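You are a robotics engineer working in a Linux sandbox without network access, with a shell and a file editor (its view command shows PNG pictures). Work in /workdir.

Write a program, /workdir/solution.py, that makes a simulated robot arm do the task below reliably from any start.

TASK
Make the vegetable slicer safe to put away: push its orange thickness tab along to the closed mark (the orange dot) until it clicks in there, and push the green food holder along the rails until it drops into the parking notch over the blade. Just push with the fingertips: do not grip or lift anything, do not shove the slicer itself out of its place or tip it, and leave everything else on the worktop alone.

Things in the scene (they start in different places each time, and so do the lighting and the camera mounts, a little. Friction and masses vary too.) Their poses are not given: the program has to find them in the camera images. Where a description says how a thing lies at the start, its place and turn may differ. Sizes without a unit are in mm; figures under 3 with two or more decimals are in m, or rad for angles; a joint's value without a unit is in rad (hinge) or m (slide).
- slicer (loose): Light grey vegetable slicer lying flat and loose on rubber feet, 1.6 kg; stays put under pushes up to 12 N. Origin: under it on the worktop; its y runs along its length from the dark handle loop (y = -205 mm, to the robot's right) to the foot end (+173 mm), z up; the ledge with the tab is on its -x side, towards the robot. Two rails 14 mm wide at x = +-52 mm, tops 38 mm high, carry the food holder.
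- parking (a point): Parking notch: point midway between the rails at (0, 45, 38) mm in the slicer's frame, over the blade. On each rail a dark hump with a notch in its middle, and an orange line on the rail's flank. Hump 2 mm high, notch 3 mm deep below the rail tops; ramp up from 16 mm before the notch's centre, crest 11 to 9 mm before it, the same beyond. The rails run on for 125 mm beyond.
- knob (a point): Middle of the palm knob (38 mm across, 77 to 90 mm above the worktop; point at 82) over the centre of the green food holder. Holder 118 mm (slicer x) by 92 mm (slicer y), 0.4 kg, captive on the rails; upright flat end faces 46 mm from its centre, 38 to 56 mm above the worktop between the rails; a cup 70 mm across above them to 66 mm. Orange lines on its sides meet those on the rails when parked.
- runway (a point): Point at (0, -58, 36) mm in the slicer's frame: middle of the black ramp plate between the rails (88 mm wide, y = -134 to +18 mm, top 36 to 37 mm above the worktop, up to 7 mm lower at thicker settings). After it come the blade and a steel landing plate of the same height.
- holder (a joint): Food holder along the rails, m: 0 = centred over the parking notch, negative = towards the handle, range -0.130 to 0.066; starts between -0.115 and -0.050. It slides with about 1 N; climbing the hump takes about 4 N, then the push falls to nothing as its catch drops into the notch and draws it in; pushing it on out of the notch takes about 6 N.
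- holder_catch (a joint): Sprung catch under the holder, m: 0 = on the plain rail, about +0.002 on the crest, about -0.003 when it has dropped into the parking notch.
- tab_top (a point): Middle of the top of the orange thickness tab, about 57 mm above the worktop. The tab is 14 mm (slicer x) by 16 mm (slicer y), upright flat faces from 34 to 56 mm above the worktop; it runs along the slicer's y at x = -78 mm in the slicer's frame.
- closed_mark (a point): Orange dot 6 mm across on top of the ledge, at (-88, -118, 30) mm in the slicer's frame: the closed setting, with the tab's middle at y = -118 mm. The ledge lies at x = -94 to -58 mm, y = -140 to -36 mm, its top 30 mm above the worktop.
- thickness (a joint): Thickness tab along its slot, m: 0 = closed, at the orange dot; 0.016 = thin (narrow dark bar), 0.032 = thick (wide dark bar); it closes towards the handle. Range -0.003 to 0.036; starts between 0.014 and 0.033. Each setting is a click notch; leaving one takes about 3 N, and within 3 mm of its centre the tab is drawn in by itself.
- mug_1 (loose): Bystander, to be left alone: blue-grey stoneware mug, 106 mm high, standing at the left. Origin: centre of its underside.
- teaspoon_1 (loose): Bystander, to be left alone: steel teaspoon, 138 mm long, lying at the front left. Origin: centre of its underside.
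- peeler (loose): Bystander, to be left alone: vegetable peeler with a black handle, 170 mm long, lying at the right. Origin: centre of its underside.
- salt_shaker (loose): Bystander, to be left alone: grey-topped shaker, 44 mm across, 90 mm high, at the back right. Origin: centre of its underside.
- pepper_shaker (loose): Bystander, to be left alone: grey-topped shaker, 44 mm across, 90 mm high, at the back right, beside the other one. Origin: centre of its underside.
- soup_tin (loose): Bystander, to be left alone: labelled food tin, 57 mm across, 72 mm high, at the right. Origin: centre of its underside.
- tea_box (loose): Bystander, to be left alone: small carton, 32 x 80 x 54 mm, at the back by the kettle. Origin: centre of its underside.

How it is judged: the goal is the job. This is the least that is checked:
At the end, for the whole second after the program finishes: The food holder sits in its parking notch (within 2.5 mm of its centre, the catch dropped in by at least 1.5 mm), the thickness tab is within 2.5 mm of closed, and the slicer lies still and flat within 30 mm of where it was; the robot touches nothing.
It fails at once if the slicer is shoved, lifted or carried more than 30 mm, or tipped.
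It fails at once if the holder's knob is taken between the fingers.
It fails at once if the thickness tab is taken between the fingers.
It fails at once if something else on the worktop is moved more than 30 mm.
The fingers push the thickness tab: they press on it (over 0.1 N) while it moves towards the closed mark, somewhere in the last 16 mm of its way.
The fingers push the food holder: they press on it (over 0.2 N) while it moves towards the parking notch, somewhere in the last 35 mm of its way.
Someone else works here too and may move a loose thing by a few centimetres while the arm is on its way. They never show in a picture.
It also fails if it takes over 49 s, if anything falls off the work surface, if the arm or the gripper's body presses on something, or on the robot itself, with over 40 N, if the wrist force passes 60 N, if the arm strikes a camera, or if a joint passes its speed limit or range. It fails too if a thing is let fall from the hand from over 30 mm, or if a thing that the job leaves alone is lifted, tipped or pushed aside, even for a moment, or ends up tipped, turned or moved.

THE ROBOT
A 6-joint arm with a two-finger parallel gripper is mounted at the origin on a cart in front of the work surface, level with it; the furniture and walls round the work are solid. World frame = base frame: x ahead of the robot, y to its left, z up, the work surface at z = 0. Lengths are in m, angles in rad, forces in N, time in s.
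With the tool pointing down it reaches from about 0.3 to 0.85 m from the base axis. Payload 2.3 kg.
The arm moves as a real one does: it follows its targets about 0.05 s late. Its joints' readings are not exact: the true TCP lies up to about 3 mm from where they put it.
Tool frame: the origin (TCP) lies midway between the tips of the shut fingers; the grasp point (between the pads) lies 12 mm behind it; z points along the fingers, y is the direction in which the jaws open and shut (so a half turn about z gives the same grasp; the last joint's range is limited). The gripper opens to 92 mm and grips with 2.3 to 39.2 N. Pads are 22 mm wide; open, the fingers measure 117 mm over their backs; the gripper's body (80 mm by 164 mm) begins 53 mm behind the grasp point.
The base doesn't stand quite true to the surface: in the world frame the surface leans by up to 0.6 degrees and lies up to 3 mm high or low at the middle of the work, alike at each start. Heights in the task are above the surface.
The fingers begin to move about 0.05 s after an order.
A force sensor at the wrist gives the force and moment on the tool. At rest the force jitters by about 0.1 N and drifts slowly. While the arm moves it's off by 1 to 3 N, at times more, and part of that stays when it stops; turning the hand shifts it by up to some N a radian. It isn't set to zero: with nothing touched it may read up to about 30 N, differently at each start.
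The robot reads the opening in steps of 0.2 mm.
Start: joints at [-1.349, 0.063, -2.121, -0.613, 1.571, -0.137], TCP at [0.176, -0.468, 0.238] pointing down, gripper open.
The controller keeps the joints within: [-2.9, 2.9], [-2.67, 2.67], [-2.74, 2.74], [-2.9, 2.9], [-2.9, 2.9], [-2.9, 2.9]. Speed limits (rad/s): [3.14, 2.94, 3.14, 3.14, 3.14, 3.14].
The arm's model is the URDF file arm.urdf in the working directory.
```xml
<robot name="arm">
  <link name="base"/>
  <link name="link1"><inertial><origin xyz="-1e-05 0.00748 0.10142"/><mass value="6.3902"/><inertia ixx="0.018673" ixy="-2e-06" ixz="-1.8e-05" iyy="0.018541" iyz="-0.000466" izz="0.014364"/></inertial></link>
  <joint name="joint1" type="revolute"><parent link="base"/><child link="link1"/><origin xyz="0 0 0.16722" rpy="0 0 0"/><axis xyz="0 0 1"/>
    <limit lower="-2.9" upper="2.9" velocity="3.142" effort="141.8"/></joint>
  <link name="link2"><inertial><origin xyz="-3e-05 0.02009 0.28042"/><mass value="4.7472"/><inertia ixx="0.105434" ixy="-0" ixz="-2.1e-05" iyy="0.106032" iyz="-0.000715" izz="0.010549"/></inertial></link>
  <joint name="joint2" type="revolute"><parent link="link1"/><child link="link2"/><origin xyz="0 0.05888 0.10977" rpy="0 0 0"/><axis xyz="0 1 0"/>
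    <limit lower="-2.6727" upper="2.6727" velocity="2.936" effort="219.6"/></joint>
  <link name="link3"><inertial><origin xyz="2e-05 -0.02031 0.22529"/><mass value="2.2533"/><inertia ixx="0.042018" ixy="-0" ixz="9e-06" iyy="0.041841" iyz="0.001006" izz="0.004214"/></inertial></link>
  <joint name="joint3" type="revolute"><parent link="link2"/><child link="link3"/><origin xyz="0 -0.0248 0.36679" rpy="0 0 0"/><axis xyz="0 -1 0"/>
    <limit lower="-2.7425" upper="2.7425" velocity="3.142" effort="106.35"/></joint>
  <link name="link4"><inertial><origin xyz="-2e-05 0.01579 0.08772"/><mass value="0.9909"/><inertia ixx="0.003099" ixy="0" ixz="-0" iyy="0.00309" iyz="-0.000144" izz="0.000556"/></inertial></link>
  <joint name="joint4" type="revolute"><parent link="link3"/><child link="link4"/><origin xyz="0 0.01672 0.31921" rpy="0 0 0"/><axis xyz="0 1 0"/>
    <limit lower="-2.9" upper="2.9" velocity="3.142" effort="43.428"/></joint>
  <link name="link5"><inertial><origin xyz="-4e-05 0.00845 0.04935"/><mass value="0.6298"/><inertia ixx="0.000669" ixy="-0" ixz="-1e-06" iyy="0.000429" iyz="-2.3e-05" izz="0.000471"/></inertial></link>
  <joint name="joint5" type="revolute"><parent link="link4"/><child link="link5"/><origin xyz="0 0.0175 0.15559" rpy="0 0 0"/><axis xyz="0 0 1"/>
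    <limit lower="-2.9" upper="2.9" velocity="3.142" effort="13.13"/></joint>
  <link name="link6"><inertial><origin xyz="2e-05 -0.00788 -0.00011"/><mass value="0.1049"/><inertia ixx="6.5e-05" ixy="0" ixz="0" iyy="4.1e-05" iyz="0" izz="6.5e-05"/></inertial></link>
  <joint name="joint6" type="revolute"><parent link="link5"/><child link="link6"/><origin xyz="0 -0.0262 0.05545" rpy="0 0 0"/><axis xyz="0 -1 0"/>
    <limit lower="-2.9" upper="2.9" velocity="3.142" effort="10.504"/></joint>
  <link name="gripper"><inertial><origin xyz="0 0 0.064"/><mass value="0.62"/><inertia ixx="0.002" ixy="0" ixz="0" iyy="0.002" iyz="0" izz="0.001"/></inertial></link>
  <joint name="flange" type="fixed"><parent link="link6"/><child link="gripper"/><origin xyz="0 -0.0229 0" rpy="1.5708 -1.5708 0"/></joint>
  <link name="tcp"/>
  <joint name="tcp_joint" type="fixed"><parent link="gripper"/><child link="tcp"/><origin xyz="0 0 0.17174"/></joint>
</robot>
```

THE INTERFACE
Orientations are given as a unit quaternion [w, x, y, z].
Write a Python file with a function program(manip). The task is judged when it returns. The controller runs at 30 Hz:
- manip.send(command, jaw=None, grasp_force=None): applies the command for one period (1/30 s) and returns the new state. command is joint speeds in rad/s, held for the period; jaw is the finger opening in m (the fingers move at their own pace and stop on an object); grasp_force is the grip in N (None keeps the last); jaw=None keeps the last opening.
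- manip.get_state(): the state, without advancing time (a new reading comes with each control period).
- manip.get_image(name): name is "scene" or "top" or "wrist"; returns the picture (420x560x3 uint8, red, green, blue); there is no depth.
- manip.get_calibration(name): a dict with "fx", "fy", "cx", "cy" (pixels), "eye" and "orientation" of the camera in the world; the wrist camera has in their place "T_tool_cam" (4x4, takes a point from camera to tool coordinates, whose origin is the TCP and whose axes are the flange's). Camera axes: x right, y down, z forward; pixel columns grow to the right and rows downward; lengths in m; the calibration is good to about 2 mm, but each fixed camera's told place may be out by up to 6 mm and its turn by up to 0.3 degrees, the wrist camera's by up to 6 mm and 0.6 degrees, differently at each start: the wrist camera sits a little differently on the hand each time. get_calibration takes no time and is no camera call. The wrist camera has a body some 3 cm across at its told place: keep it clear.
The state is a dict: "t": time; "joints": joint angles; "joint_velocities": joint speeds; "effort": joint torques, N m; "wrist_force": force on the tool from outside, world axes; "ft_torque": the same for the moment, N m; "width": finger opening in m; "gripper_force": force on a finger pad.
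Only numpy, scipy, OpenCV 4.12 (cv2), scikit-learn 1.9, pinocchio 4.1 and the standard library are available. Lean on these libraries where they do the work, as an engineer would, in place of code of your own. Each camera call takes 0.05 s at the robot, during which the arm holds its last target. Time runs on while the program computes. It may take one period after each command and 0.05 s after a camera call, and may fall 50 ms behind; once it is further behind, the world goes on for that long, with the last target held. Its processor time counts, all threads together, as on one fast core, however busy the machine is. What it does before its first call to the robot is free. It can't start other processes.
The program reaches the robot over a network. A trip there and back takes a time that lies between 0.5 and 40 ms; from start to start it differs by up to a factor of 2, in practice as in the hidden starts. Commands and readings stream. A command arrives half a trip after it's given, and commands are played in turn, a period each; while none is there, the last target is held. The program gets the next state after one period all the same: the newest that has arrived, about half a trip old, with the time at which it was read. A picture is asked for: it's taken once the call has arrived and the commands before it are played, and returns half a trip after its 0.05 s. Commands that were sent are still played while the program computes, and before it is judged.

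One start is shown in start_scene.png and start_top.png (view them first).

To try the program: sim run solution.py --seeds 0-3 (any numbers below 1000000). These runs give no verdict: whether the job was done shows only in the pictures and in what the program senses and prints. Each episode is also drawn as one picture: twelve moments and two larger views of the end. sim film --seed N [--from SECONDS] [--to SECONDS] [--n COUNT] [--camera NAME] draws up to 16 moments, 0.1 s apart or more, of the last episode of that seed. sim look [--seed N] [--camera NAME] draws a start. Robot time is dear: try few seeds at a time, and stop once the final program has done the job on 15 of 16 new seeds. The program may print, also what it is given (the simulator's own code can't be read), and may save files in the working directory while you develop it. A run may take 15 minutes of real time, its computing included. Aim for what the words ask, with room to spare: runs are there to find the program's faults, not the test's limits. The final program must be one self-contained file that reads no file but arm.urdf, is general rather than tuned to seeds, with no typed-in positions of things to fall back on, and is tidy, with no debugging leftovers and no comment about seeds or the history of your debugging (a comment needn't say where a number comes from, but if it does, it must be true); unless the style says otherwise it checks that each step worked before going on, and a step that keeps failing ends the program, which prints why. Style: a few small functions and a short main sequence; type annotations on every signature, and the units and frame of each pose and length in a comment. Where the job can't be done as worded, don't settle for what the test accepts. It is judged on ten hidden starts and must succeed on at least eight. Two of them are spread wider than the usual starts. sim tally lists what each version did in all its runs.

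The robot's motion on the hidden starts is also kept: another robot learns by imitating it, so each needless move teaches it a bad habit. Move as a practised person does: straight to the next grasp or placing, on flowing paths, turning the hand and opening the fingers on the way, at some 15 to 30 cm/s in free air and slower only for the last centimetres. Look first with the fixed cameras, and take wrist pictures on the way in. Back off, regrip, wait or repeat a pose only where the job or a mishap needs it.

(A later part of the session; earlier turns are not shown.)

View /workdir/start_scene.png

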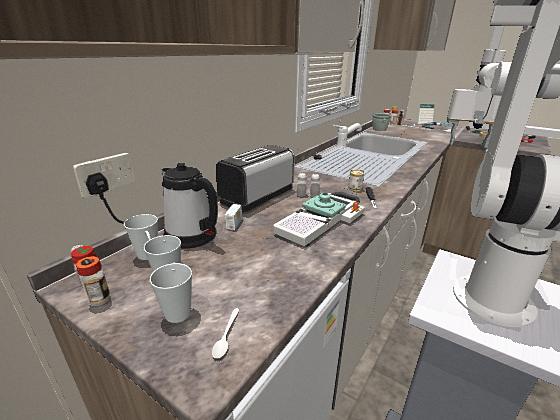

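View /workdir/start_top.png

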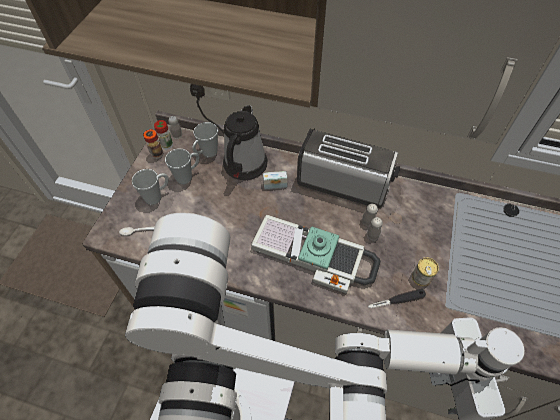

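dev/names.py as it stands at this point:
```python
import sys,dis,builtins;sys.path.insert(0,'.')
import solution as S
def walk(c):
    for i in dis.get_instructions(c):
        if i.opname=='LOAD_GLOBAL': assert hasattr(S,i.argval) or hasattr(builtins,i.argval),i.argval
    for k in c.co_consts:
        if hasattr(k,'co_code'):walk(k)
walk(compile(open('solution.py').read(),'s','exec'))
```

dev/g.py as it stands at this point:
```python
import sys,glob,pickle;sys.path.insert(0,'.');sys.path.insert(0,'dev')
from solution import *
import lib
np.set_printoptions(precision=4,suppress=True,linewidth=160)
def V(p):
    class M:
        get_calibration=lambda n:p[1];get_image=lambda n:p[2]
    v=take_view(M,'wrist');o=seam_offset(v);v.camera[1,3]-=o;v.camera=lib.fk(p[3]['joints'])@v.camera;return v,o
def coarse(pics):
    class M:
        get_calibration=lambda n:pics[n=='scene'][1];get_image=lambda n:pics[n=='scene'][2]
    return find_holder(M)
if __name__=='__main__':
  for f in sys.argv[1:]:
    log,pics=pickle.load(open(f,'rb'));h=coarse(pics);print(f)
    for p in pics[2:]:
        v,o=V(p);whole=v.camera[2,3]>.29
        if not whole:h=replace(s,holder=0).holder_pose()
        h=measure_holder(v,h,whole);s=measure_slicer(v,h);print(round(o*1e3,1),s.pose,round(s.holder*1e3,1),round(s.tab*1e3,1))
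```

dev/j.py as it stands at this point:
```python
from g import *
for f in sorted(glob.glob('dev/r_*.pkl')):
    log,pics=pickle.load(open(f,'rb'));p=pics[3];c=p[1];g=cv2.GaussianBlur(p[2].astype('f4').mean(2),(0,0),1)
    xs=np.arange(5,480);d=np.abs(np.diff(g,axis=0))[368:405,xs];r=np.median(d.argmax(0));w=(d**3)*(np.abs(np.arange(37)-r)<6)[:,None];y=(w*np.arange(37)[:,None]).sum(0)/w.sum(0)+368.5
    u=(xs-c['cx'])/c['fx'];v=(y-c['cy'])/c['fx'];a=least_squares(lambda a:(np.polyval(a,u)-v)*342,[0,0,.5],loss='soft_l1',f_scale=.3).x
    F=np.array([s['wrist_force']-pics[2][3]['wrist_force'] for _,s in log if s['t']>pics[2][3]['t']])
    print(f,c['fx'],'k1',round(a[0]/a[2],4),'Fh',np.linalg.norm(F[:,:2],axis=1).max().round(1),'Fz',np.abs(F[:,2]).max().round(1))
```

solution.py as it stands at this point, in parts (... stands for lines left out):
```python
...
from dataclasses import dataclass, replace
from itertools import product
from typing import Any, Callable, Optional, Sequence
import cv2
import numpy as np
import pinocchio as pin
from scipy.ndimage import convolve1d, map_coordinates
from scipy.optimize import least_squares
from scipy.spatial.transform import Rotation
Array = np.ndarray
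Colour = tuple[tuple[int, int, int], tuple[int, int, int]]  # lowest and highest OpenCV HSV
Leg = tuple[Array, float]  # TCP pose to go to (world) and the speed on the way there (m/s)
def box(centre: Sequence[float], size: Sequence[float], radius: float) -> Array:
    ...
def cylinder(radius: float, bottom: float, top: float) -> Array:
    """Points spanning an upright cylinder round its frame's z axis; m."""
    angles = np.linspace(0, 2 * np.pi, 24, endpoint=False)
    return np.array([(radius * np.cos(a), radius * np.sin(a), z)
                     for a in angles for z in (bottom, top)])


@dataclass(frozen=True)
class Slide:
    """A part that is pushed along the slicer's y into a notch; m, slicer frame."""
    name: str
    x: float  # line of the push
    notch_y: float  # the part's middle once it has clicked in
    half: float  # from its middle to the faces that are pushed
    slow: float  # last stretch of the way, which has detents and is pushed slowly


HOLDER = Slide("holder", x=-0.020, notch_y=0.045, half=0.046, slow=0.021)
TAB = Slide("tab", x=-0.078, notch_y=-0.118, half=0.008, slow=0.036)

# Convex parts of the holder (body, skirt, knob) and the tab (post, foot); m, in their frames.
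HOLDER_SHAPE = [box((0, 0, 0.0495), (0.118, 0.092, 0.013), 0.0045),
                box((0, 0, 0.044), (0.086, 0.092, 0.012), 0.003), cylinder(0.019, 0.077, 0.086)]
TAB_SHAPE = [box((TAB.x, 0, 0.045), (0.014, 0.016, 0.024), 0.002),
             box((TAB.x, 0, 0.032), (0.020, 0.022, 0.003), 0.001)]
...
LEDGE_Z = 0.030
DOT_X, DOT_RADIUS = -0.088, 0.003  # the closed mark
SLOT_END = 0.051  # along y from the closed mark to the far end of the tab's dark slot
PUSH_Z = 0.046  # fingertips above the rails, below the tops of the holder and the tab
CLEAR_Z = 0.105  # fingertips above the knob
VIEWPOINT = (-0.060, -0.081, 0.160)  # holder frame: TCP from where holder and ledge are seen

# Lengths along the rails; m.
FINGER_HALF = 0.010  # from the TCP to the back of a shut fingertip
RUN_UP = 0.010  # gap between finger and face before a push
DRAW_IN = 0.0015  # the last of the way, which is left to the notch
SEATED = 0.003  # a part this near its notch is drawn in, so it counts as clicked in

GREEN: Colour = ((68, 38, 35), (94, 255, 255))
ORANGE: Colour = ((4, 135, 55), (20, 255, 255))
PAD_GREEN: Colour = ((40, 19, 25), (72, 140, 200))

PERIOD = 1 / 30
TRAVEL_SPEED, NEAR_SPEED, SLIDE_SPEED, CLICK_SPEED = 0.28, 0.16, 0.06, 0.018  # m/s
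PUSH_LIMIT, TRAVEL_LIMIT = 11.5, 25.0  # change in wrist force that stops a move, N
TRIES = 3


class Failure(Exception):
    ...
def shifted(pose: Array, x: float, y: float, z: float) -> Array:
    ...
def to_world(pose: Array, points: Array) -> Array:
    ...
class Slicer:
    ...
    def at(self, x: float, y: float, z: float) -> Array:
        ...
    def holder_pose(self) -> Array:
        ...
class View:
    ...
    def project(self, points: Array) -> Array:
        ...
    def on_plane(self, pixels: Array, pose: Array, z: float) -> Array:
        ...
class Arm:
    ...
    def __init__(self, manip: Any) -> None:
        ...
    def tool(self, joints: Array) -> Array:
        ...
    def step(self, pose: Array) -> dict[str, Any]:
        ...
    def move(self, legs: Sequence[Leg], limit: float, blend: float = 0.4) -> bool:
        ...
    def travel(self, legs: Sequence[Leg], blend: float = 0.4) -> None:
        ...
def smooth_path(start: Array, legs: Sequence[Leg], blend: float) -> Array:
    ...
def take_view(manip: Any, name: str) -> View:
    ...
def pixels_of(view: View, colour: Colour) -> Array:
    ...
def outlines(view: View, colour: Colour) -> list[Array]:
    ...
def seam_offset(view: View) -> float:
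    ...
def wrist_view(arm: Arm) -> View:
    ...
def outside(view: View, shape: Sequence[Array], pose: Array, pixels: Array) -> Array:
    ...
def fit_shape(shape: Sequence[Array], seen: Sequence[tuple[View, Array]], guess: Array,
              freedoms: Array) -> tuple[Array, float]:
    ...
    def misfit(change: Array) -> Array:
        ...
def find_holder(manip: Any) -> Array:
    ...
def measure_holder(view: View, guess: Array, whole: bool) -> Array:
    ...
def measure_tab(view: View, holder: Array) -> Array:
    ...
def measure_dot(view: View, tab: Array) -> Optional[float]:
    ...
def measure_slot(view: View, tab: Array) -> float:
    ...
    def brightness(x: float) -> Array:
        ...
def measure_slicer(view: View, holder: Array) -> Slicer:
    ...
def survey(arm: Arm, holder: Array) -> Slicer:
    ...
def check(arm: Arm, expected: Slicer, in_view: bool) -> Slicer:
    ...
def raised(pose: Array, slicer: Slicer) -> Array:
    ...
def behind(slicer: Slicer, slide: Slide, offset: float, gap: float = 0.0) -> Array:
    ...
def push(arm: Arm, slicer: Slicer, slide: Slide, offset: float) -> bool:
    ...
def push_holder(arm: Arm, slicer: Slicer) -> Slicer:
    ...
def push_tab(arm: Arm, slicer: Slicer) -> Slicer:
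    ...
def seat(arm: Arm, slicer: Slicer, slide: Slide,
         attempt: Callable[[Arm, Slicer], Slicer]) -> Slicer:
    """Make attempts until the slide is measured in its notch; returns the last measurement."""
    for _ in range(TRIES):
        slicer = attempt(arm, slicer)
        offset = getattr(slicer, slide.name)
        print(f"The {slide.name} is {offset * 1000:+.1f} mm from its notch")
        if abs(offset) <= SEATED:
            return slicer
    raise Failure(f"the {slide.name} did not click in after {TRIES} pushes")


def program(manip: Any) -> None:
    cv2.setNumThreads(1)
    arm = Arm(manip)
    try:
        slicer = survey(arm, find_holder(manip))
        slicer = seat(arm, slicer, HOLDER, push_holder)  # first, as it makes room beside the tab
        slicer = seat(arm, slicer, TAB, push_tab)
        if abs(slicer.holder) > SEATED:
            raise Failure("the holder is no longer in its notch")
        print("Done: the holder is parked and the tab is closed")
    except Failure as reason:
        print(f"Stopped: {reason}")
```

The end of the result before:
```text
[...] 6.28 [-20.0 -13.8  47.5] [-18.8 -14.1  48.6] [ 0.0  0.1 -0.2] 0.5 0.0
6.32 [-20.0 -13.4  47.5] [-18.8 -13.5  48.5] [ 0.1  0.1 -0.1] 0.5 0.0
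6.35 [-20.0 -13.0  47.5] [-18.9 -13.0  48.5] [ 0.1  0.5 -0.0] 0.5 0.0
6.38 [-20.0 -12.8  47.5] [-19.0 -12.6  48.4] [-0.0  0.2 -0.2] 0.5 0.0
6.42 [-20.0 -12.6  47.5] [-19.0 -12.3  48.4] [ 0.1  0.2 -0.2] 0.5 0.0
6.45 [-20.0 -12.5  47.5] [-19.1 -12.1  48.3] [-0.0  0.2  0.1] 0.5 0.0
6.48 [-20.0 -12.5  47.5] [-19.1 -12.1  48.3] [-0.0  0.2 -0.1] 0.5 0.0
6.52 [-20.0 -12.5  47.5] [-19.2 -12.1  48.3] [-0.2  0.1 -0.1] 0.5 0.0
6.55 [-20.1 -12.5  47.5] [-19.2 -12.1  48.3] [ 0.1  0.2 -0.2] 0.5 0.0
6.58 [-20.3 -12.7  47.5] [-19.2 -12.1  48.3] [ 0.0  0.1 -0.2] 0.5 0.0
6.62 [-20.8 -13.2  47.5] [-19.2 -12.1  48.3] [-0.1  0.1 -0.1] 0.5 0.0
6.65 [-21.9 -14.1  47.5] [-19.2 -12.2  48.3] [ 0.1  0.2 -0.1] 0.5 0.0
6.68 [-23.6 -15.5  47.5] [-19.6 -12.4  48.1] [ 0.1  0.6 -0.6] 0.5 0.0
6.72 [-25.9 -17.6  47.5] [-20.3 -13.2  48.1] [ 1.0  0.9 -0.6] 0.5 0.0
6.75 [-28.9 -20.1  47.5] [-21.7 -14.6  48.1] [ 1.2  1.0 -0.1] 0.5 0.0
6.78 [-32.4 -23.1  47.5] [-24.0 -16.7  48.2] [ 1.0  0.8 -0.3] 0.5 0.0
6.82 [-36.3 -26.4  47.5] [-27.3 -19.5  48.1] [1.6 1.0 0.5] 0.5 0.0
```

```bash
cd /workdir; python3 - <<'E'
s=open('solution.py').read()
def R(a,b):
    global s
    assert a in s,a
    s=s.replace(a,b)
R("is pushed slowly\n","is pushed slowly\n    caught: float  # measured this near the notch, the part has been drawn in\n")
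R("slow=0.021)","slow=0.021, caught=0.005)");R("slow=0.036)","slow=0.036, caught=0.0025)")
R("abs(offset) <= SEATED","abs(offset) <= slide.caught")
R("SEATED = 0.003  # a part this near its notch is drawn in, so it counts as clicked in","PARKED = 0.0025  # how near its notch the holder must be in the last picture")
R("> SEATED","> PARKED")
R("PERIOD = 1 / 30","PERIOD = 1 / 30  # s")
R("def program(manip: Any) -> None:\n",'def program(manip: Any) -> None:\n    """Park the holder, close the tab and print the outcome."""\n')
open('solution.py','w').write(s)
E
python3 dev/names.py && cat solution.py && sim run solution.py --seeds 100-107
```

```text
"""Make the vegetable slicer safe: park its food holder and close its thickness tab.

Both are pushed with the back of the shut fingers. The fixed cameras find the holder; wrist
pictures measure the slicer before each push and check the result after it.

Units are m, rad, s and N. A pose is (x, y, z, yaw) in the world frame. The hand points straight
down with its x axis along the slicer's, so that the backs of the fingers face along the rails.
The holder's and the tab's frames are the slicer's frame, slid along its y to their middles.
"""
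from dataclasses import dataclass, replace
from itertools import product
from typing import Any, Callable, Optional, Sequence

import cv2
import numpy as np
import pinocchio as pin
from scipy.ndimage import convolve1d, map_coordinates
from scipy.optimize import least_squares
from scipy.spatial.transform import Rotation

Array = np.ndarray
Colour = tuple[tuple[int, int, int], tuple[int, int, int]]  # lowest and highest OpenCV HSV
Leg = tuple[Array, float]  # TCP pose to go to (world) and the speed on the way there (m/s)


def box(centre: Sequence[float], size: Sequence[float], radius: float) -> Array:
    """Points spanning a box with rounded edges; m, in the frame of `centre`."""
    ball = np.array([d for d in product((-1, 0, 1), repeat=3) if any(d)], float)
    ball *= radius / np.linalg.norm(ball, axis=1, keepdims=True)
    corners = np.array(list(product((-1, 1), repeat=3))) * (np.array(size) / 2 - radius)
    return (corners[:, None] + ball).reshape(-1, 3) + centre


def cylinder(radius: float, bottom: float, top: float) -> Array:
    """Points spanning an upright cylinder round its frame's z axis; m."""
    angles = np.linspace(0, 2 * np.pi, 24, endpoint=False)
    return np.array([(radius * np.cos(a), radius * np.sin(a), z)
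                     for a in angles for z in (bottom, top)])


@dataclass(frozen=True)
class Slide:
    """A part that is pushed along the slicer's y into a notch; m, slicer frame."""
    name: str
    x: float  # line of the push
    notch_y: float  # the part's middle once it has clicked in
    half: float  # from its middle to the faces that are pushed
    slow: float  # last stretch of the way, which has detents and is pushed slowly
    caught: float  # measured this near the notch, the part has been drawn in


HOLDER = Slide("holder", x=-0.020, notch_y=0.045, half=0.046, slow=0.021, caught=0.005)
TAB = Slide("tab", x=-0.078, notch_y=-0.118, half=0.008, slow=0.036, caught=0.0025)

# Convex parts of the holder (body, skirt, knob) and the tab (post, foot); m, in their frames.
HOLDER_SHAPE = [box((0, 0, 0.0495), (0.118, 0.092, 0.013), 0.0045),
                box((0, 0, 0.044), (0.086, 0.092, 0.012), 0.003), cylinder(0.019, 0.077, 0.086)]
TAB_SHAPE = [box((TAB.x, 0, 0.045), (0.014, 0.016, 0.024), 0.002),
             box((TAB.x, 0, 0.032), (0.020, 0.022, 0.003), 0.001)]

# Places; m, slicer frame.
LEDGE_Z = 0.030
DOT_X, DOT_RADIUS = -0.088, 0.003  # the closed mark
SLOT_END = 0.051  # along y from the closed mark to the far end of the tab's dark slot
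PUSH_Z = 0.046  # fingertips above the rails, below the tops of the holder and the tab
CLEAR_Z = 0.105  # fingertips above the knob
VIEWPOINT = (-0.060, -0.081, 0.160)  # holder frame: TCP from where holder and ledge are seen

# Lengths along the rails; m.
FINGER_HALF = 0.010  # from the TCP to the back of a shut fingertip
RUN_UP = 0.010  # gap between finger and face before a push
DRAW_IN = 0.0015  # the last of the way, which is left to the notch
PARKED = 0.0025  # how near its notch the holder must be in the last picture

GREEN: Colour = ((68, 38, 35), (94, 255, 255))
ORANGE: Colour = ((4, 135, 55), (20, 255, 255))
PAD_GREEN: Colour = ((40, 19, 25), (72, 140, 200))

PERIOD = 1 / 30  # s
TRAVEL_SPEED, NEAR_SPEED, SLIDE_SPEED, CLICK_SPEED = 0.28, 0.16, 0.06, 0.018  # m/s
PUSH_LIMIT, TRAVEL_LIMIT = 11.5, 25.0  # change in wrist force that stops a move, N
TRIES = 3


class Failure(Exception):
    """A step could not be done; the message says why."""


def shifted(pose: Array, x: float, y: float, z: float) -> Array:
    """World pose of the point (x, y, z), given in m in the frame `pose`."""
    return np.append(to_world(pose, np.array([x, y, z])), pose[3])


def to_world(pose: Array, points: Array) -> Array:
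    """Points (m) from the frame `pose` to the world frame."""
    return points @ pin.rpy.rpyToMatrix(0, 0, pose[3]).T + pose[:3]


@dataclass
class Slicer:
    pose: Array  # the slicer's frame in the world
    holder: float  # m along the slicer's y from the parking notch
    tab: float  # m along the slicer's y from the closed mark

    def at(self, x: float, y: float, z: float) -> Array:
        """World pose of a point given in m in the slicer's frame."""
        return shifted(self.pose, x, y, z)

    def holder_pose(self) -> Array:
        """The holder's frame in the world."""
        return self.at(0, HOLDER.notch_y + self.holder, 0)


@dataclass
class View:
    hsv: Array
    focal: Array  # (fx, fy), pixels
    centre: Array  # (cx, cy), pixels
    camera: Array  # 4x4, from the camera's frame to the world, m

    def project(self, points: Array) -> Array:
        """Pixels of world points (m)."""
        local = (points - self.camera[:3, 3]) @ self.camera[:3, :3]
        return local[:, :2] / local[:, 2:] * self.focal + self.centre

    def on_plane(self, pixels: Array, pose: Array, z: float) -> Array:
        """Where the pixels' rays reach the height z; m, both in the frame `pose`."""
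        turn = pin.rpy.rpyToMatrix(0, 0, pose[3])
        eye = (self.camera[:3, 3] - pose[:3]) @ turn
        rays = np.c_[(pixels - self.centre) / self.focal, np.ones(len(pixels))]
        rays = rays @ self.camera[:3, :3].T @ turn
        return eye + rays * (z - eye[2]) / rays[:, 2:]


class Arm:
    """Moves the downward-pointing, shut hand along smooth paths."""

    def __init__(self, manip: Any) -> None:
        self.model = pin.buildModelFromUrdf("arm.urdf")
        self.data = self.model.createData()
        self.tcp = self.model.getFrameId("tcp")
        self.manip = manip
        self.joints = np.array(manip.get_state()["joints"])  # last target, rad
        tool = self.tool(self.joints)
        self.pose = np.append(tool[:3, 3], np.arctan2(tool[1, 0], tool[0, 0]))  # its TCP pose

    def tool(self, joints: Array) -> Array:
        """4x4 from the tool frame to the world (m) at the given joint angles."""
        pin.framesForwardKinematics(self.model, self.data, joints)
        return self.data.oMf[self.tcp].homogeneous

    def step(self, pose: Array) -> dict[str, Any]:
        """Command a nearby TCP pose (world) for one period and return the new state."""
        turn = pin.rpy.rpyToMatrix(np.pi, 0, pose[3])
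        joints = self.joints
        for _ in range(3):
            tool = self.tool(joints)
            error = np.r_[pose[:3] - tool[:3, 3], pin.log3(turn @ tool[:3, :3].T)]
            jacobian = pin.computeFrameJacobian(self.model, self.data, joints, self.tcp,
                                                pin.LOCAL_WORLD_ALIGNED)
            joints = joints + np.linalg.solve(jacobian, error)
        speeds = (joints - self.joints) / PERIOD
        if (np.any(np.abs(speeds) > 0.8 * self.model.velocityLimit)
                or np.any(np.abs(joints) > self.model.upperPositionLimit - 0.05)):
            raise Failure("the path leads out of the arm's reach")
        self.joints, self.pose = joints, pose
        return self.manip.send(speeds, jaw=0.0)

    def move(self, legs: Sequence[Leg], limit: float, blend: float = 0.4) -> bool:
        """Follow the legs; stop and return False if the wrist force changes by over `limit` N."""
        rest = np.array(self.manip.get_state()["wrist_force"])
        for pose in smooth_path(self.pose, legs, blend):
            force = self.step(pose)["wrist_force"] - rest
            if max(np.linalg.norm(force[:2]), abs(force[2])) > limit:
                return False
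        return True

    def travel(self, legs: Sequence[Leg], blend: float = 0.4) -> None:
        """Follow legs on which nothing should be touched."""
        if not self.move(legs, TRAVEL_LIMIT, blend):
            raise Failure("the hand met an obstacle")


def smooth_path(start: Array, legs: Sequence[Leg], blend: float) -> Array:
    """World poses, one per period, with the start, corners and stop rounded over `blend` s."""
    poses = np.array([start] + [pose for pose, _ in legs])
    lengths = np.linalg.norm(np.diff(poses, axis=0) * (1, 1, 1, 0.15), axis=1)  # 0.15 m per rad
    times = np.r_[0, np.cumsum(lengths / [speed for _, speed in legs])]
    half = round(blend / PERIOD / 2)
    clock = np.arange(2 - half, times[-1] / PERIOD + half) * PERIOD
    path = np.column_stack([np.interp(clock, times, column) for column in poses.T])
    window = np.hanning(2 * half + 1)
    return convolve1d(path, window / window.sum(), axis=0, mode="nearest")


def take_view(manip: Any, name: str) -> View:
    """A picture and its told calibration; the wrist camera's place is in the tool frame."""
    told = manip.get_calibration(name)
    image = manip.get_image(name)
    if name == "wrist":
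        camera = np.array(told["T_tool_cam"])
        grey = np.median(image[-6:, 100:400], axis=(0, 1))  # the gripper's body, for white balance
        image = cv2.transform(image, np.diag(grey.mean() / grey))
    else:
        turn = Rotation.from_quat(np.roll(told["orientation"], -1)).as_matrix()
        camera = pin.SE3(turn, np.array(told["eye"])).homogeneous
    return View(cv2.cvtColor(image, cv2.COLOR_RGB2HSV),
                np.array([told["fx"], told["fy"]]), np.array([told["cx"], told["cy"]]), camera)


def pixels_of(view: View, colour: Colour) -> Array:
    """(column, row) of every pixel of a colour."""
    return np.argwhere(cv2.inRange(view.hsv, *colour))[:, ::-1]


def outlines(view: View, colour: Colour) -> list[Array]:
    """Outlines (pixels) of the patches of a colour, largest first."""
    mask = cv2.morphologyEx(cv2.inRange(view.hsv, *colour), cv2.MORPH_OPEN, np.ones((3, 3)))
    found, _ = cv2.findContours(mask, cv2.RETR_EXTERNAL, cv2.CHAIN_APPROX_NONE)
    return [patch[:, 0] for patch in sorted(found, key=cv2.contourArea, reverse=True)
            if cv2.contourArea(patch) > 150]


def seam_offset(view: View) -> float:
    """Tool y (m) at which the shut pads appear in a tool-frame view; truly they lie at y = 0."""
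    pixels = pixels_of(view, PAD_GREEN)
    x, y, _ = view.on_plane(pixels, np.zeros(4), -0.018).T
    y = y[(np.abs(x) < 0.020) & (np.abs(y) < 0.012)]
    if len(y) < 150:
        raise Failure("the wrist camera does not see the fingers shut")
    return float(np.median(y))


def wrist_view(arm: Arm) -> View:
    """A wrist picture in the world frame, with the camera's mount corrected by the pads."""
    for _ in range(2):  # the arm runs this many periods behind its target
        arm.step(arm.pose)
    view = take_view(arm.manip, "wrist")
    tool = arm.tool(np.array(arm.manip.get_state()["joints"]))
    view.camera[1, 3] -= seam_offset(view)
    view.camera = tool @ view.camera
    return view


def outside(view: View, shape: Sequence[Array], pose: Array, pixels: Array) -> Array:
    """Signed distance (pixels) from the silhouette of a shape at a world pose."""
    distances = []
    for part in shape:
        points = view.project(to_world(pose, part))
        hull = points[cv2.convexHull(points.astype(np.float32), returnPoints=False)[:, 0]]
        normals = (np.roll(hull, -1, axis=0) - hull)[:, ::-1] * (1, -1)
        normals /= np.linalg.norm(normals, axis=1, keepdims=True)
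        distances.append(np.max(pixels @ normals.T - np.sum(hull * normals, axis=1), axis=1))
    return np.min(distances, axis=0)


def fit_shape(shape: Sequence[Array], seen: Sequence[tuple[View, Array]], guess: Array,
              freedoms: Array) -> tuple[Array, float]:
    """Fit a shape to outlines by moving it from `guess` along the rows of `freedoms`.

    Returns its world pose and the share of the outlines that it explains.
    """
    samples = []
    for view, outline in seen:
        uncut = np.all((outline > 1) & (outline < np.array(view.hsv.shape[1::-1]) - 2), axis=1)
        samples.append((view, outline[uncut][::1 + len(outline) // 150]))

    def misfit(change: Array) -> Array:
        """Distance (pixels) of each outline pixel's outer edge from the silhouette."""
        return np.concatenate([outside(view, shape, guess + change @ freedoms, pixels) + 0.5
                               for view, pixels in samples])

    change = np.zeros(len(freedoms))
    for loss, scale in (("soft_l1", 5.0), ("cauchy", 1.0)):
        change = least_squares(misfit, change, loss=loss, f_scale=scale, x_scale=0.02,
                               ftol=1e-3, max_nfev=30).x
    return guess + change @ freedoms, float(np.mean(np.abs(misfit(change)) < 2.5))


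def find_holder(manip: Any) -> Array:
    """Rough world pose of the holder from the fixed cameras."""
    views = [take_view(manip, name) for name in ("top", "scene")]
    seen = [(view, outline) for view in views for outline in outlines(view, GREEN)[:1]]
    if not seen:
        raise Failure("the fixed cameras do not see the green holder")
    view, outline = seen[0]
    x, y, _ = view.on_plane(outline, np.zeros(4), PUSH_Z).mean(axis=0)
    fits = [fit_shape(HOLDER_SHAPE, seen, np.array([x, y, 0, yaw]), np.eye(4)[[0, 1, 3]])
            for yaw in (-0.3, 0.3)]
    return fits[int(np.argmax([share for _, share in fits]))][0]


def measure_holder(view: View, guess: Array, whole: bool) -> Array:
    """World pose of the holder; if it is seen `whole`, its size gives its height as well."""
    for outline in outlines(view, GREEN)[:1]:
        if whole:
            x, y, _ = view.on_plane(outline, guess, PUSH_Z).mean(axis=0)
            guess = shifted(guess, x, y, 0)
        freedoms = np.eye(4) if whole else np.eye(4)[[0, 1, 3]]
        pose, share = fit_shape(HOLDER_SHAPE, [(view, outline)], guess, freedoms)
        if share > 0.6:
            return pose
    raise Failure("the wrist camera does not see the holder")


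def measure_tab(view: View, holder: Array) -> Array:
    """The tab's frame in the world, found beside the holder, whose world pose is given."""
    for outline in outlines(view, ORANGE):
        x, y, _ = view.on_plane(outline, holder, PUSH_Z).mean(axis=0)
        if abs(x - TAB.x) < 0.015 and -0.25 < y < 0.02:
            pose, share = fit_shape(TAB_SHAPE, [(view, outline)], shifted(holder, 0, y, 0),
                                    np.eye(4)[:2])
            if share > 0.5:
                return pose
    raise Failure("the wrist camera does not see the tab")


def measure_dot(view: View, tab: Array) -> Optional[float]:
    """y of the orange dot (m) in the tab's frame, whose world pose is given; None if hidden."""
    pixels = pixels_of(view, ORANGE)
    pixels = pixels[outside(view, TAB_SHAPE, tab, pixels) > 1.5]
    x, y, _ = view.on_plane(pixels, tab, LEDGE_Z).T
    y = y[(np.abs(x - DOT_X) < 2 * DOT_RADIUS) & (y < -0.012) & (y > -0.042)]
    if len(y) < 20 or np.std(y) < 0.35 * DOT_RADIUS:  # a whole disc spreads by half its radius
        return None
    return float(np.median(y))


def measure_slot(view: View, tab: Array) -> float:
    """y of the slot's end (m) in the frame of a nearly closed tab, whose world pose is given."""
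    y = np.arange(0.020, 0.065, 0.0002)

    def brightness(x: float) -> Array:
        """Brightness of the ledge along the line at x (m, tab frame)."""
        points = np.c_[np.full_like(y, x), y, np.full_like(y, LEDGE_Z)]
        rows_columns = view.project(to_world(tab, points)).T[::-1]
        return map_coordinates(view.hsv[..., 2], rows_columns, output=float, order=1) + 1

    shade = 2 * brightness(TAB.x) / (brightness(TAB.x - 0.0055) + brightness(TAB.x + 0.0055))
    slot_shade = np.median(shade[y < 0.035])
    end = y[np.argmin(np.cumsum(np.sign(shade - np.sqrt(slot_shade))))]
    if slot_shade > 0.75 or not -0.005 < SLOT_END - end < 0.015:
        raise Failure("the wrist camera sees neither the closed mark nor the tab over it")
    return float(end)


def measure_slicer(view: View, holder: Array) -> Slicer:
    """The slicer round a holder at a world pose; the slot stands in if the tab hides the dot."""
    tab = measure_tab(view, holder)
    dot_y = measure_dot(view, tab)
    setting = SLOT_END - measure_slot(view, tab) if dot_y is None else -dot_y
    apart = (holder - tab)[:2] @ (-np.sin(holder[3]), np.cos(holder[3]))
    holder_y = TAB.notch_y + setting + apart
    return Slicer(shifted(holder, 0, -holder_y, 0), holder_y - HOLDER.notch_y, setting)


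def survey(arm: Arm, holder: Array) -> Slicer:
    """Go above the holder (rough world pose) and measure the slicer, following it if it moved."""
    for _ in range(TRIES):
        arm.travel([(shifted(holder, *VIEWPOINT), TRAVEL_SPEED)], 0.7)
        view = wrist_view(arm)
        try:
            holder = measure_holder(view, holder, whole=True)
            return measure_slicer(view, holder)
        except Failure as reason:
            print(f"Looking again: {reason}")
    raise Failure("the slicer could not be measured")


def check(arm: Arm, expected: Slicer, in_view: bool) -> Slicer:
    """Measure the slicer after a push: from where the hand is or, failing that, from above."""
    if in_view:
        view = wrist_view(arm)
        try:
            holder = measure_holder(view, expected.holder_pose(), whole=False)
            return measure_slicer(view, holder)
        except Failure as reason:
            print(f"Looking from above: {reason}")
    arm.travel([(raised(arm.pose, expected), NEAR_SPEED)])
    return survey(arm, expected.holder_pose())


def raised(pose: Array, slicer: Slicer) -> Array:
    """A TCP pose (world), lifted as far as it takes to clear the slicer."""
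    return shifted(pose, 0, 0, max(0.0, slicer.pose[2] + CLEAR_Z - pose[2]))


def behind(slicer: Slicer, slide: Slide, offset: float, gap: float = 0.0) -> Array:
    """TCP pose (world) `gap` m short of pushing a slide that is `offset` m from its notch."""
    reach = np.sign(offset) * (slide.half + FINGER_HALF + gap)
    # The worktop's measured level and its nominal one (z = 0) are about equally uncertain.
    return slicer.at(slide.x, slide.notch_y + offset + reach, PUSH_Z - slicer.pose[2] / 2)


def push(arm: Arm, slicer: Slicer, slide: Slide, offset: float) -> bool:
    """Push a slide that is `offset` m from its notch into it; ease off if it resists too much."""
    side = np.sign(offset)
    start = behind(slicer, slide, offset, RUN_UP)
    legs = []
    if np.linalg.norm((start - arm.pose)[:3]) > RUN_UP / 2:
        legs += [(raised(arm.pose, slicer), NEAR_SPEED), (raised(start, slicer), NEAR_SPEED),
                 (shifted(start, 0, 0, 0.020), NEAR_SPEED), (start, SLIDE_SPEED)]
    legs += [(behind(slicer, slide, side * min(abs(offset) + 0.003, slide.slow)), SLIDE_SPEED),
             (behind(slicer, slide, side * DRAW_IN), CLICK_SPEED)]
    if arm.move(legs, PUSH_LIMIT):
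        return True
    print(f"The push on the {slide.name} met too much resistance")
    arm.move([(shifted(arm.pose, 0, side * RUN_UP, RUN_UP), NEAR_SPEED)], np.inf, 0.15)
    return False


def push_holder(arm: Arm, slicer: Slicer) -> Slicer:
    """Push the holder to the parking notch, go on to the tab and measure from there."""
    in_view = (push(arm, slicer, HOLDER, slicer.holder)
               and slicer.holder < 0  # otherwise the holder lies between the hand and the tab
               and arm.move([(behind(slicer, TAB, slicer.tab, RUN_UP), NEAR_SPEED)], PUSH_LIMIT))
    return check(arm, replace(slicer, holder=0.0), in_view)


def push_tab(arm: Arm, slicer: Slicer) -> Slicer:
    """Push the tab to the closed mark, lift the hand clear and measure from there."""
    in_view = push(arm, slicer, TAB, slicer.tab)
    if in_view:
        arm.travel([(raised(behind(slicer, TAB, slicer.tab), slicer), NEAR_SPEED)])
    return check(arm, slicer, in_view)


def seat(arm: Arm, slicer: Slicer, slide: Slide,
         attempt: Callable[[Arm, Slicer], Slicer]) -> Slicer:
    """Make attempts until the slide is measured in its notch; returns the last measurement."""
    for _ in range(TRIES):
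        slicer = attempt(arm, slicer)
        offset = getattr(slicer, slide.name)
        print(f"The {slide.name} is {offset * 1000:+.1f} mm from its notch")
        if abs(offset) <= slide.caught:
            return slicer
    raise Failure(f"the {slide.name} did not click in after {TRIES} pushes")


def program(manip: Any) -> None:
    """Park the holder, close the tab and print the outcome."""
    cv2.setNumThreads(1)
    arm = Arm(manip)
    try:
        slicer = survey(arm, find_holder(manip))
        slicer = seat(arm, slicer, HOLDER, push_holder)  # first, as it makes room beside the tab
        slicer = seat(arm, slicer, TAB, push_tab)
        if abs(slicer.holder) > PARKED:
            raise Failure("the holder is no longer in its notch")
        print("Done: the holder is parked and the tab is closed")
    except Failure as reason:
        print(f"Stopped: {reason}")
seed 100: ran (11.79 s)
  peaks (forces smoothed over 0.04 s; joint_speed as a share of its limit): {'wrist_N': 10.61, 'joint_speed': 0.24}
  printed:
    Looking again: the wrist camera does not see the tab
    The holder is +1.8 mm from its notch
    The tab is +0.8 mm from its notch
    Done: the holder is parked and the tab is closed
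seed 101: ran (12.09 s)
  peaks (forces smoothed over 0.04 s; joint_speed as a share of its limit): {'wrist_N': 7.34, 'joint_speed': 0.27}
  printed:
    The holder is +1.3 mm from its notch
    The tab is +0.4 mm from its notch
    Done: the holder is parked and the tab is closed
seed 102: ran (11.28 s)
  peaks (forces smoothed over 0.04 s; joint_speed as a share of its limit): {'wrist_N': 7.22, 'joint_speed': 0.24}
  printed:
    The holder is +1.0 mm from its notch
    The tab is +0.4 mm from its notch
    Done: the holder is parked and the tab is closed
seed 103: ran (10.72 s)
  peaks (forces smoothed over 0.04 s; joint_speed as a share of its limit): {'wrist_N': 7.64, 'joint_speed': 0.25}
  printed:
    The holder is +2.6 mm from its notch
    The tab is +0.2 mm from its notch
    Done: the holder is parked and the tab is closed
seed 104: ran (12.07 s)
  peaks (forces smoothed over 0.04 s; joint_speed as a share of its limit): {'wrist_N': 10.29, 'joint_speed': 0.23}
  printed:
    The holder is +1.4 mm from its notch
    The tab is -0.4 mm from its notch
    Done: the holder is parked and the tab is closed
seed 105: ran (11.34 s)
  peaks (forces smoothed over 0.04 s; joint_speed as a share of its limit): {'wrist_N': 9.65, 'joint_speed': 0.25}
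  printed:
    The holder is +1.2 mm from its notch
    The tab is +0.6 mm from its notch
    Done: the holder is parked and the tab is closed
seed 106: ran (5.77 s)
  peaks (forces smoothed over 0.04 s; joint_speed as a share of its limit): {'wrist_N': 0.64, 'joint_speed': 0.21}
  printed:
    Looking again: the wrist camera does not see the tab
    Looking again: the wrist camera does not see the tab
    Looking again: the wrist camera does not see the tab
    Stopped: the slicer could not be measured
seed 107: ran (11.01 s)
  peaks (forces smoothed over 0.04 s; joint_speed as a share of its limit): {'wrist_N': 7.35, 'joint_speed': 0.27}
  printed:
    The holder is +0.5 mm from its notch
    The tab is +0.8 mm from its notch
    Done: the holder is parked and the tab is closed
seed 100 drawn, picture: /workdir/pics/film_28_100.png
seed 101 drawn, picture: /workdir/pics/film_28_101.png
seed 102 drawn, picture: /workdir/pics/film_28_102.png
seed 103 drawn, picture: /workdir/pics/film_28_103.png
seed 104 drawn, picture: /workdir/pics/film_28_104.png
seed 105 drawn, picture: /workdir/pics/film_28_105.png
seed 106 drawn, picture: /workdir/pics/film_28_106.png
seed 107 drawn, picture: /workdir/pics/film_28_107.png
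8 run
```

```bash
cd /workdir; cat solution.py dev/wrap.py - > dev/t2.py <<'E'
TRIES=1
def seat(*a): raise Failure("probe")
E
(sim run dev/t2.py --seeds 106; sim run dev/t2.py --seeds 100) | tee dev/o.txt; cat > dev/k.py <<'E'
from g import *
o=[]
for k in sys.argv[1:]:
    log,pics=pickle.load(open(f'dev/r_{k}.pkl','rb'));v,_=V(pics[2]);h=coarse(pics);print(h,measure_holder(v,h,True))
    m=cv2.inRange(v.hsv,*ORANGE);o.append(np.hstack([pics[2][2],np.dstack([m,cv2.inRange(v.hsv,*GREEN),cv2.inRange(v.hsv,*PAD_GREEN)])]))
cv2.imwrite('pics/m.png',cv2.resize(np.vstack(o),None,fx=1.6,fy=1.6)[...,::-1])
E
python3 dev/k.py $(grep -oP 'log \K\d+' dev/o.txt)
```

View /workdir/pics/m.png

```text
seed 106: ran (4.21 s)
  peaks (forces smoothed over 0.04 s; joint_speed as a share of its limit): {'wrist_N': 0.64, 'joint_speed': 0.21}
  printed:
      [coarse] [ 0.5333  0.0434  0.     -0.0285]
    Looking again: the wrist camera does not see the tab
    Stopped: the slicer could not be measured
      log 97475
seed 106 drawn, picture: /workdir/pics/film_29_106.png
1 run
seed 100: ran (4.03 s)
  peaks (forces smoothed over 0.04 s; joint_speed as a share of its limit): {'wrist_N': 0.66, 'joint_speed': 0.21}
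  printed:
      [coarse] [ 0.5503 -0.0253  0.     -0.4703]
    Looking again: the wrist camera does not see the tab
    Stopped: the slicer could not be measured
      log 29459
seed 100 drawn, picture: /workdir/pics/film_30_100.png
1 run
[ 0.5333  0.0434  0.     -0.0285] [ 0.5343  0.0482  0.0023 -0.0327]
[ 0.5503 -0.0253  0.     -0.4703] [ 0.5474 -0.0171 -0.0008 -0.4789]
```

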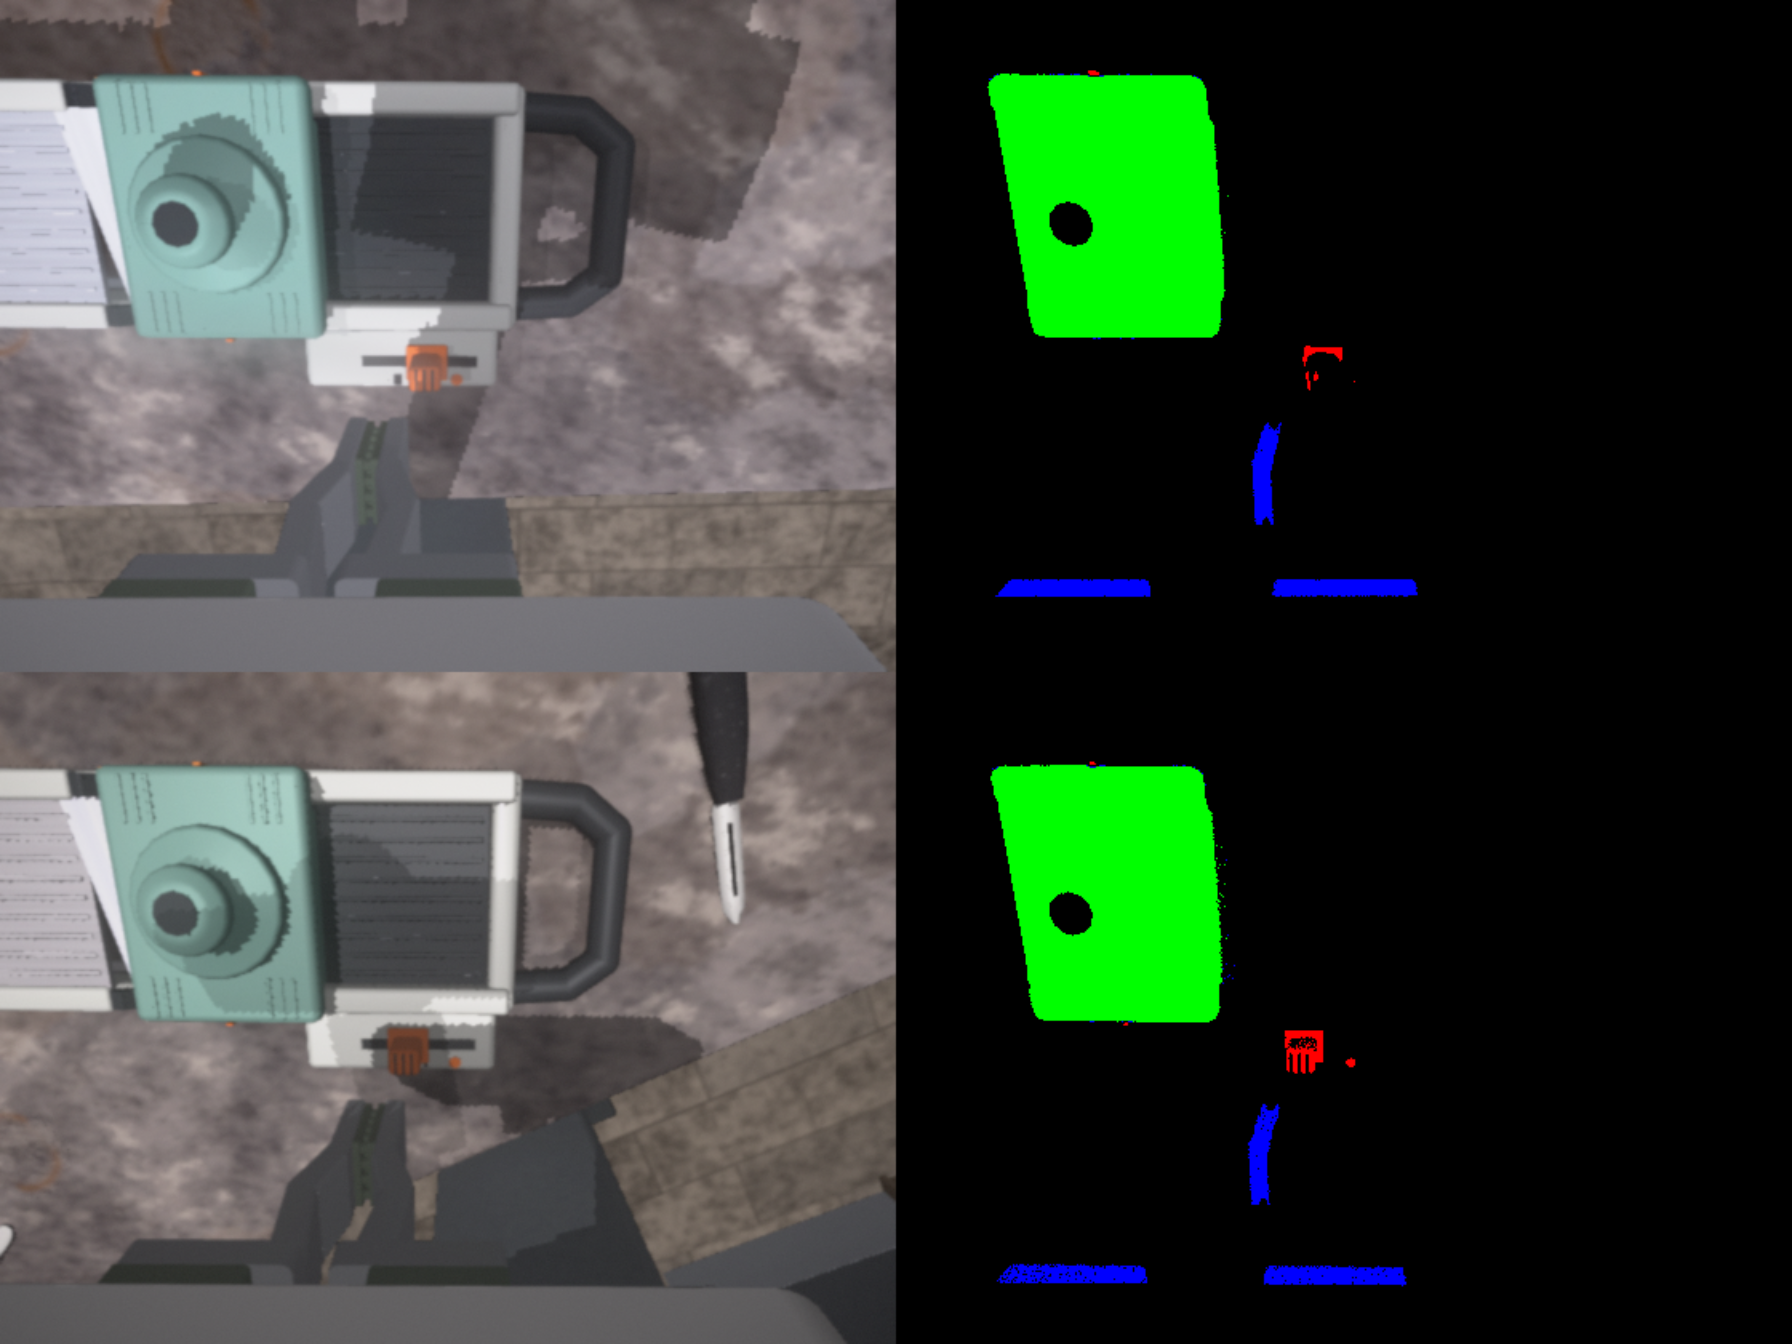

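```bash
cd /workdir; python3 - <<'E'
s=open('solution.py').read()
def R(a,b):
    global s
    assert a in s,a
    s=s.replace(a,b)
R("    mask = cv2.morphologyEx(cv2.inRange(view.hsv, *colour), cv2.MORPH_OPEN, np.ones((3, 3)))\n","    mask = cv2.medianBlur(cv2.inRange(view.hsv, *colour), 3)\n    mask = cv2.morphologyEx(mask, cv2.MORPH_CLOSE, np.ones((5, 5)))  # bridges the grip grooves\n")
open('solution.py','w').write(s)
E
cat > dev/l.py <<'E'
from g import *
import solution as S
L=[pickle.load(open(f,'rb'))[1] for f in sorted(glob.glob('dev/r_*.pkl'))]
Y,X=np.mgrid[:420,:560]
def haze(im,a,c):
    w=(a*np.exp(-((X-c[0])**2+(Y-c[1])**2)/2/90**2))[...,None];return (im+w*(255-im)).astype('u1')
def run(a,c):
    fails=0;out={}
    for i,pics in enumerate(L):
        h=H[i];s=None
        for j,p in enumerate(pics[2:]):
            try:
                v,o=V((p[0],p[1],haze(p[2],a,c),p[3]));whole=v.camera[2,3]>.29
                if not whole:
                    if s is None:break
                    h=replace(s,holder=0).holder_pose()
                h=measure_holder(v,h,whole);s=measure_slicer(v,h);out[i,j]=np.r_[s.pose,s.holder,s.tab]*1e3
            except Failure as e:fails+=1;why.append(str(e)[-12:])
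    return fails,out
ref=None;np.set_printoptions(precision=1)
for so,sg in eval(sys.argv[1]):
    S.ORANGE=((3,so,45),(20,255,255));S.GREEN=((68,sg,35),(94,255,255));H=[coarse(p) for p in L]
    for a,c in((0,(0,0)),(.12,(260,230)),(.2,(260,230)),(.12,(130,150))):
        why=[];f,o=run(a,c);ref=ref or o
        print(so,sg,a,c,'fails',f,set(why),np.abs([o[k]-ref[k] for k in o if k in ref]).max(0))
    print('   coarse yaw err',max(abs(H[i][3]*1e3-ref[i,0][3]) for i in range(len(L))))
for k in ref:print(k,ref[k])
E
python3 dev/l.py "[(95,32),(80,26),(70,21),(110,38)]"
```

```text
95 32 0 (0, 0) fails 1 {' tab over it'} [0. 0. 0. 0. 0. 0.]
95 32 0.12 (260, 230) fails 1 {' tab over it'} [0.3 0.6 0.8 7.9 1.6 0.4]
95 32 0.2 (260, 230) fails 2 {' tab over it', ' see the tab'} [0.6 1.3 2.1 9.1 2.2 1.2]
95 32 0.12 (130, 150) fails 1 {' tab over it'} [ 0.5  1.1  1.2 10.5  2.6  0.5]
Traceback (most recent call last):
  File "/workdir/dev/l.py", line 26, in <module>
    print('   coarse yaw err',max(abs(H[i][3]*1e3-ref[i,0][3]) for i in range(len(L))))
                              ~~~^^^^^^^^^^^^^^^^^^^^^^^^^^^^^^^^^^^^^^^^^^^^^^^^^^^^^
  File "/workdir/dev/l.py", line 26, in <genexpr>
    print('   coarse yaw err',max(abs(H[i][3]*1e3-ref[i,0][3]) for i in range(len(L))))
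                                                  ~~~^^^^^
KeyError: (2, 0)
```

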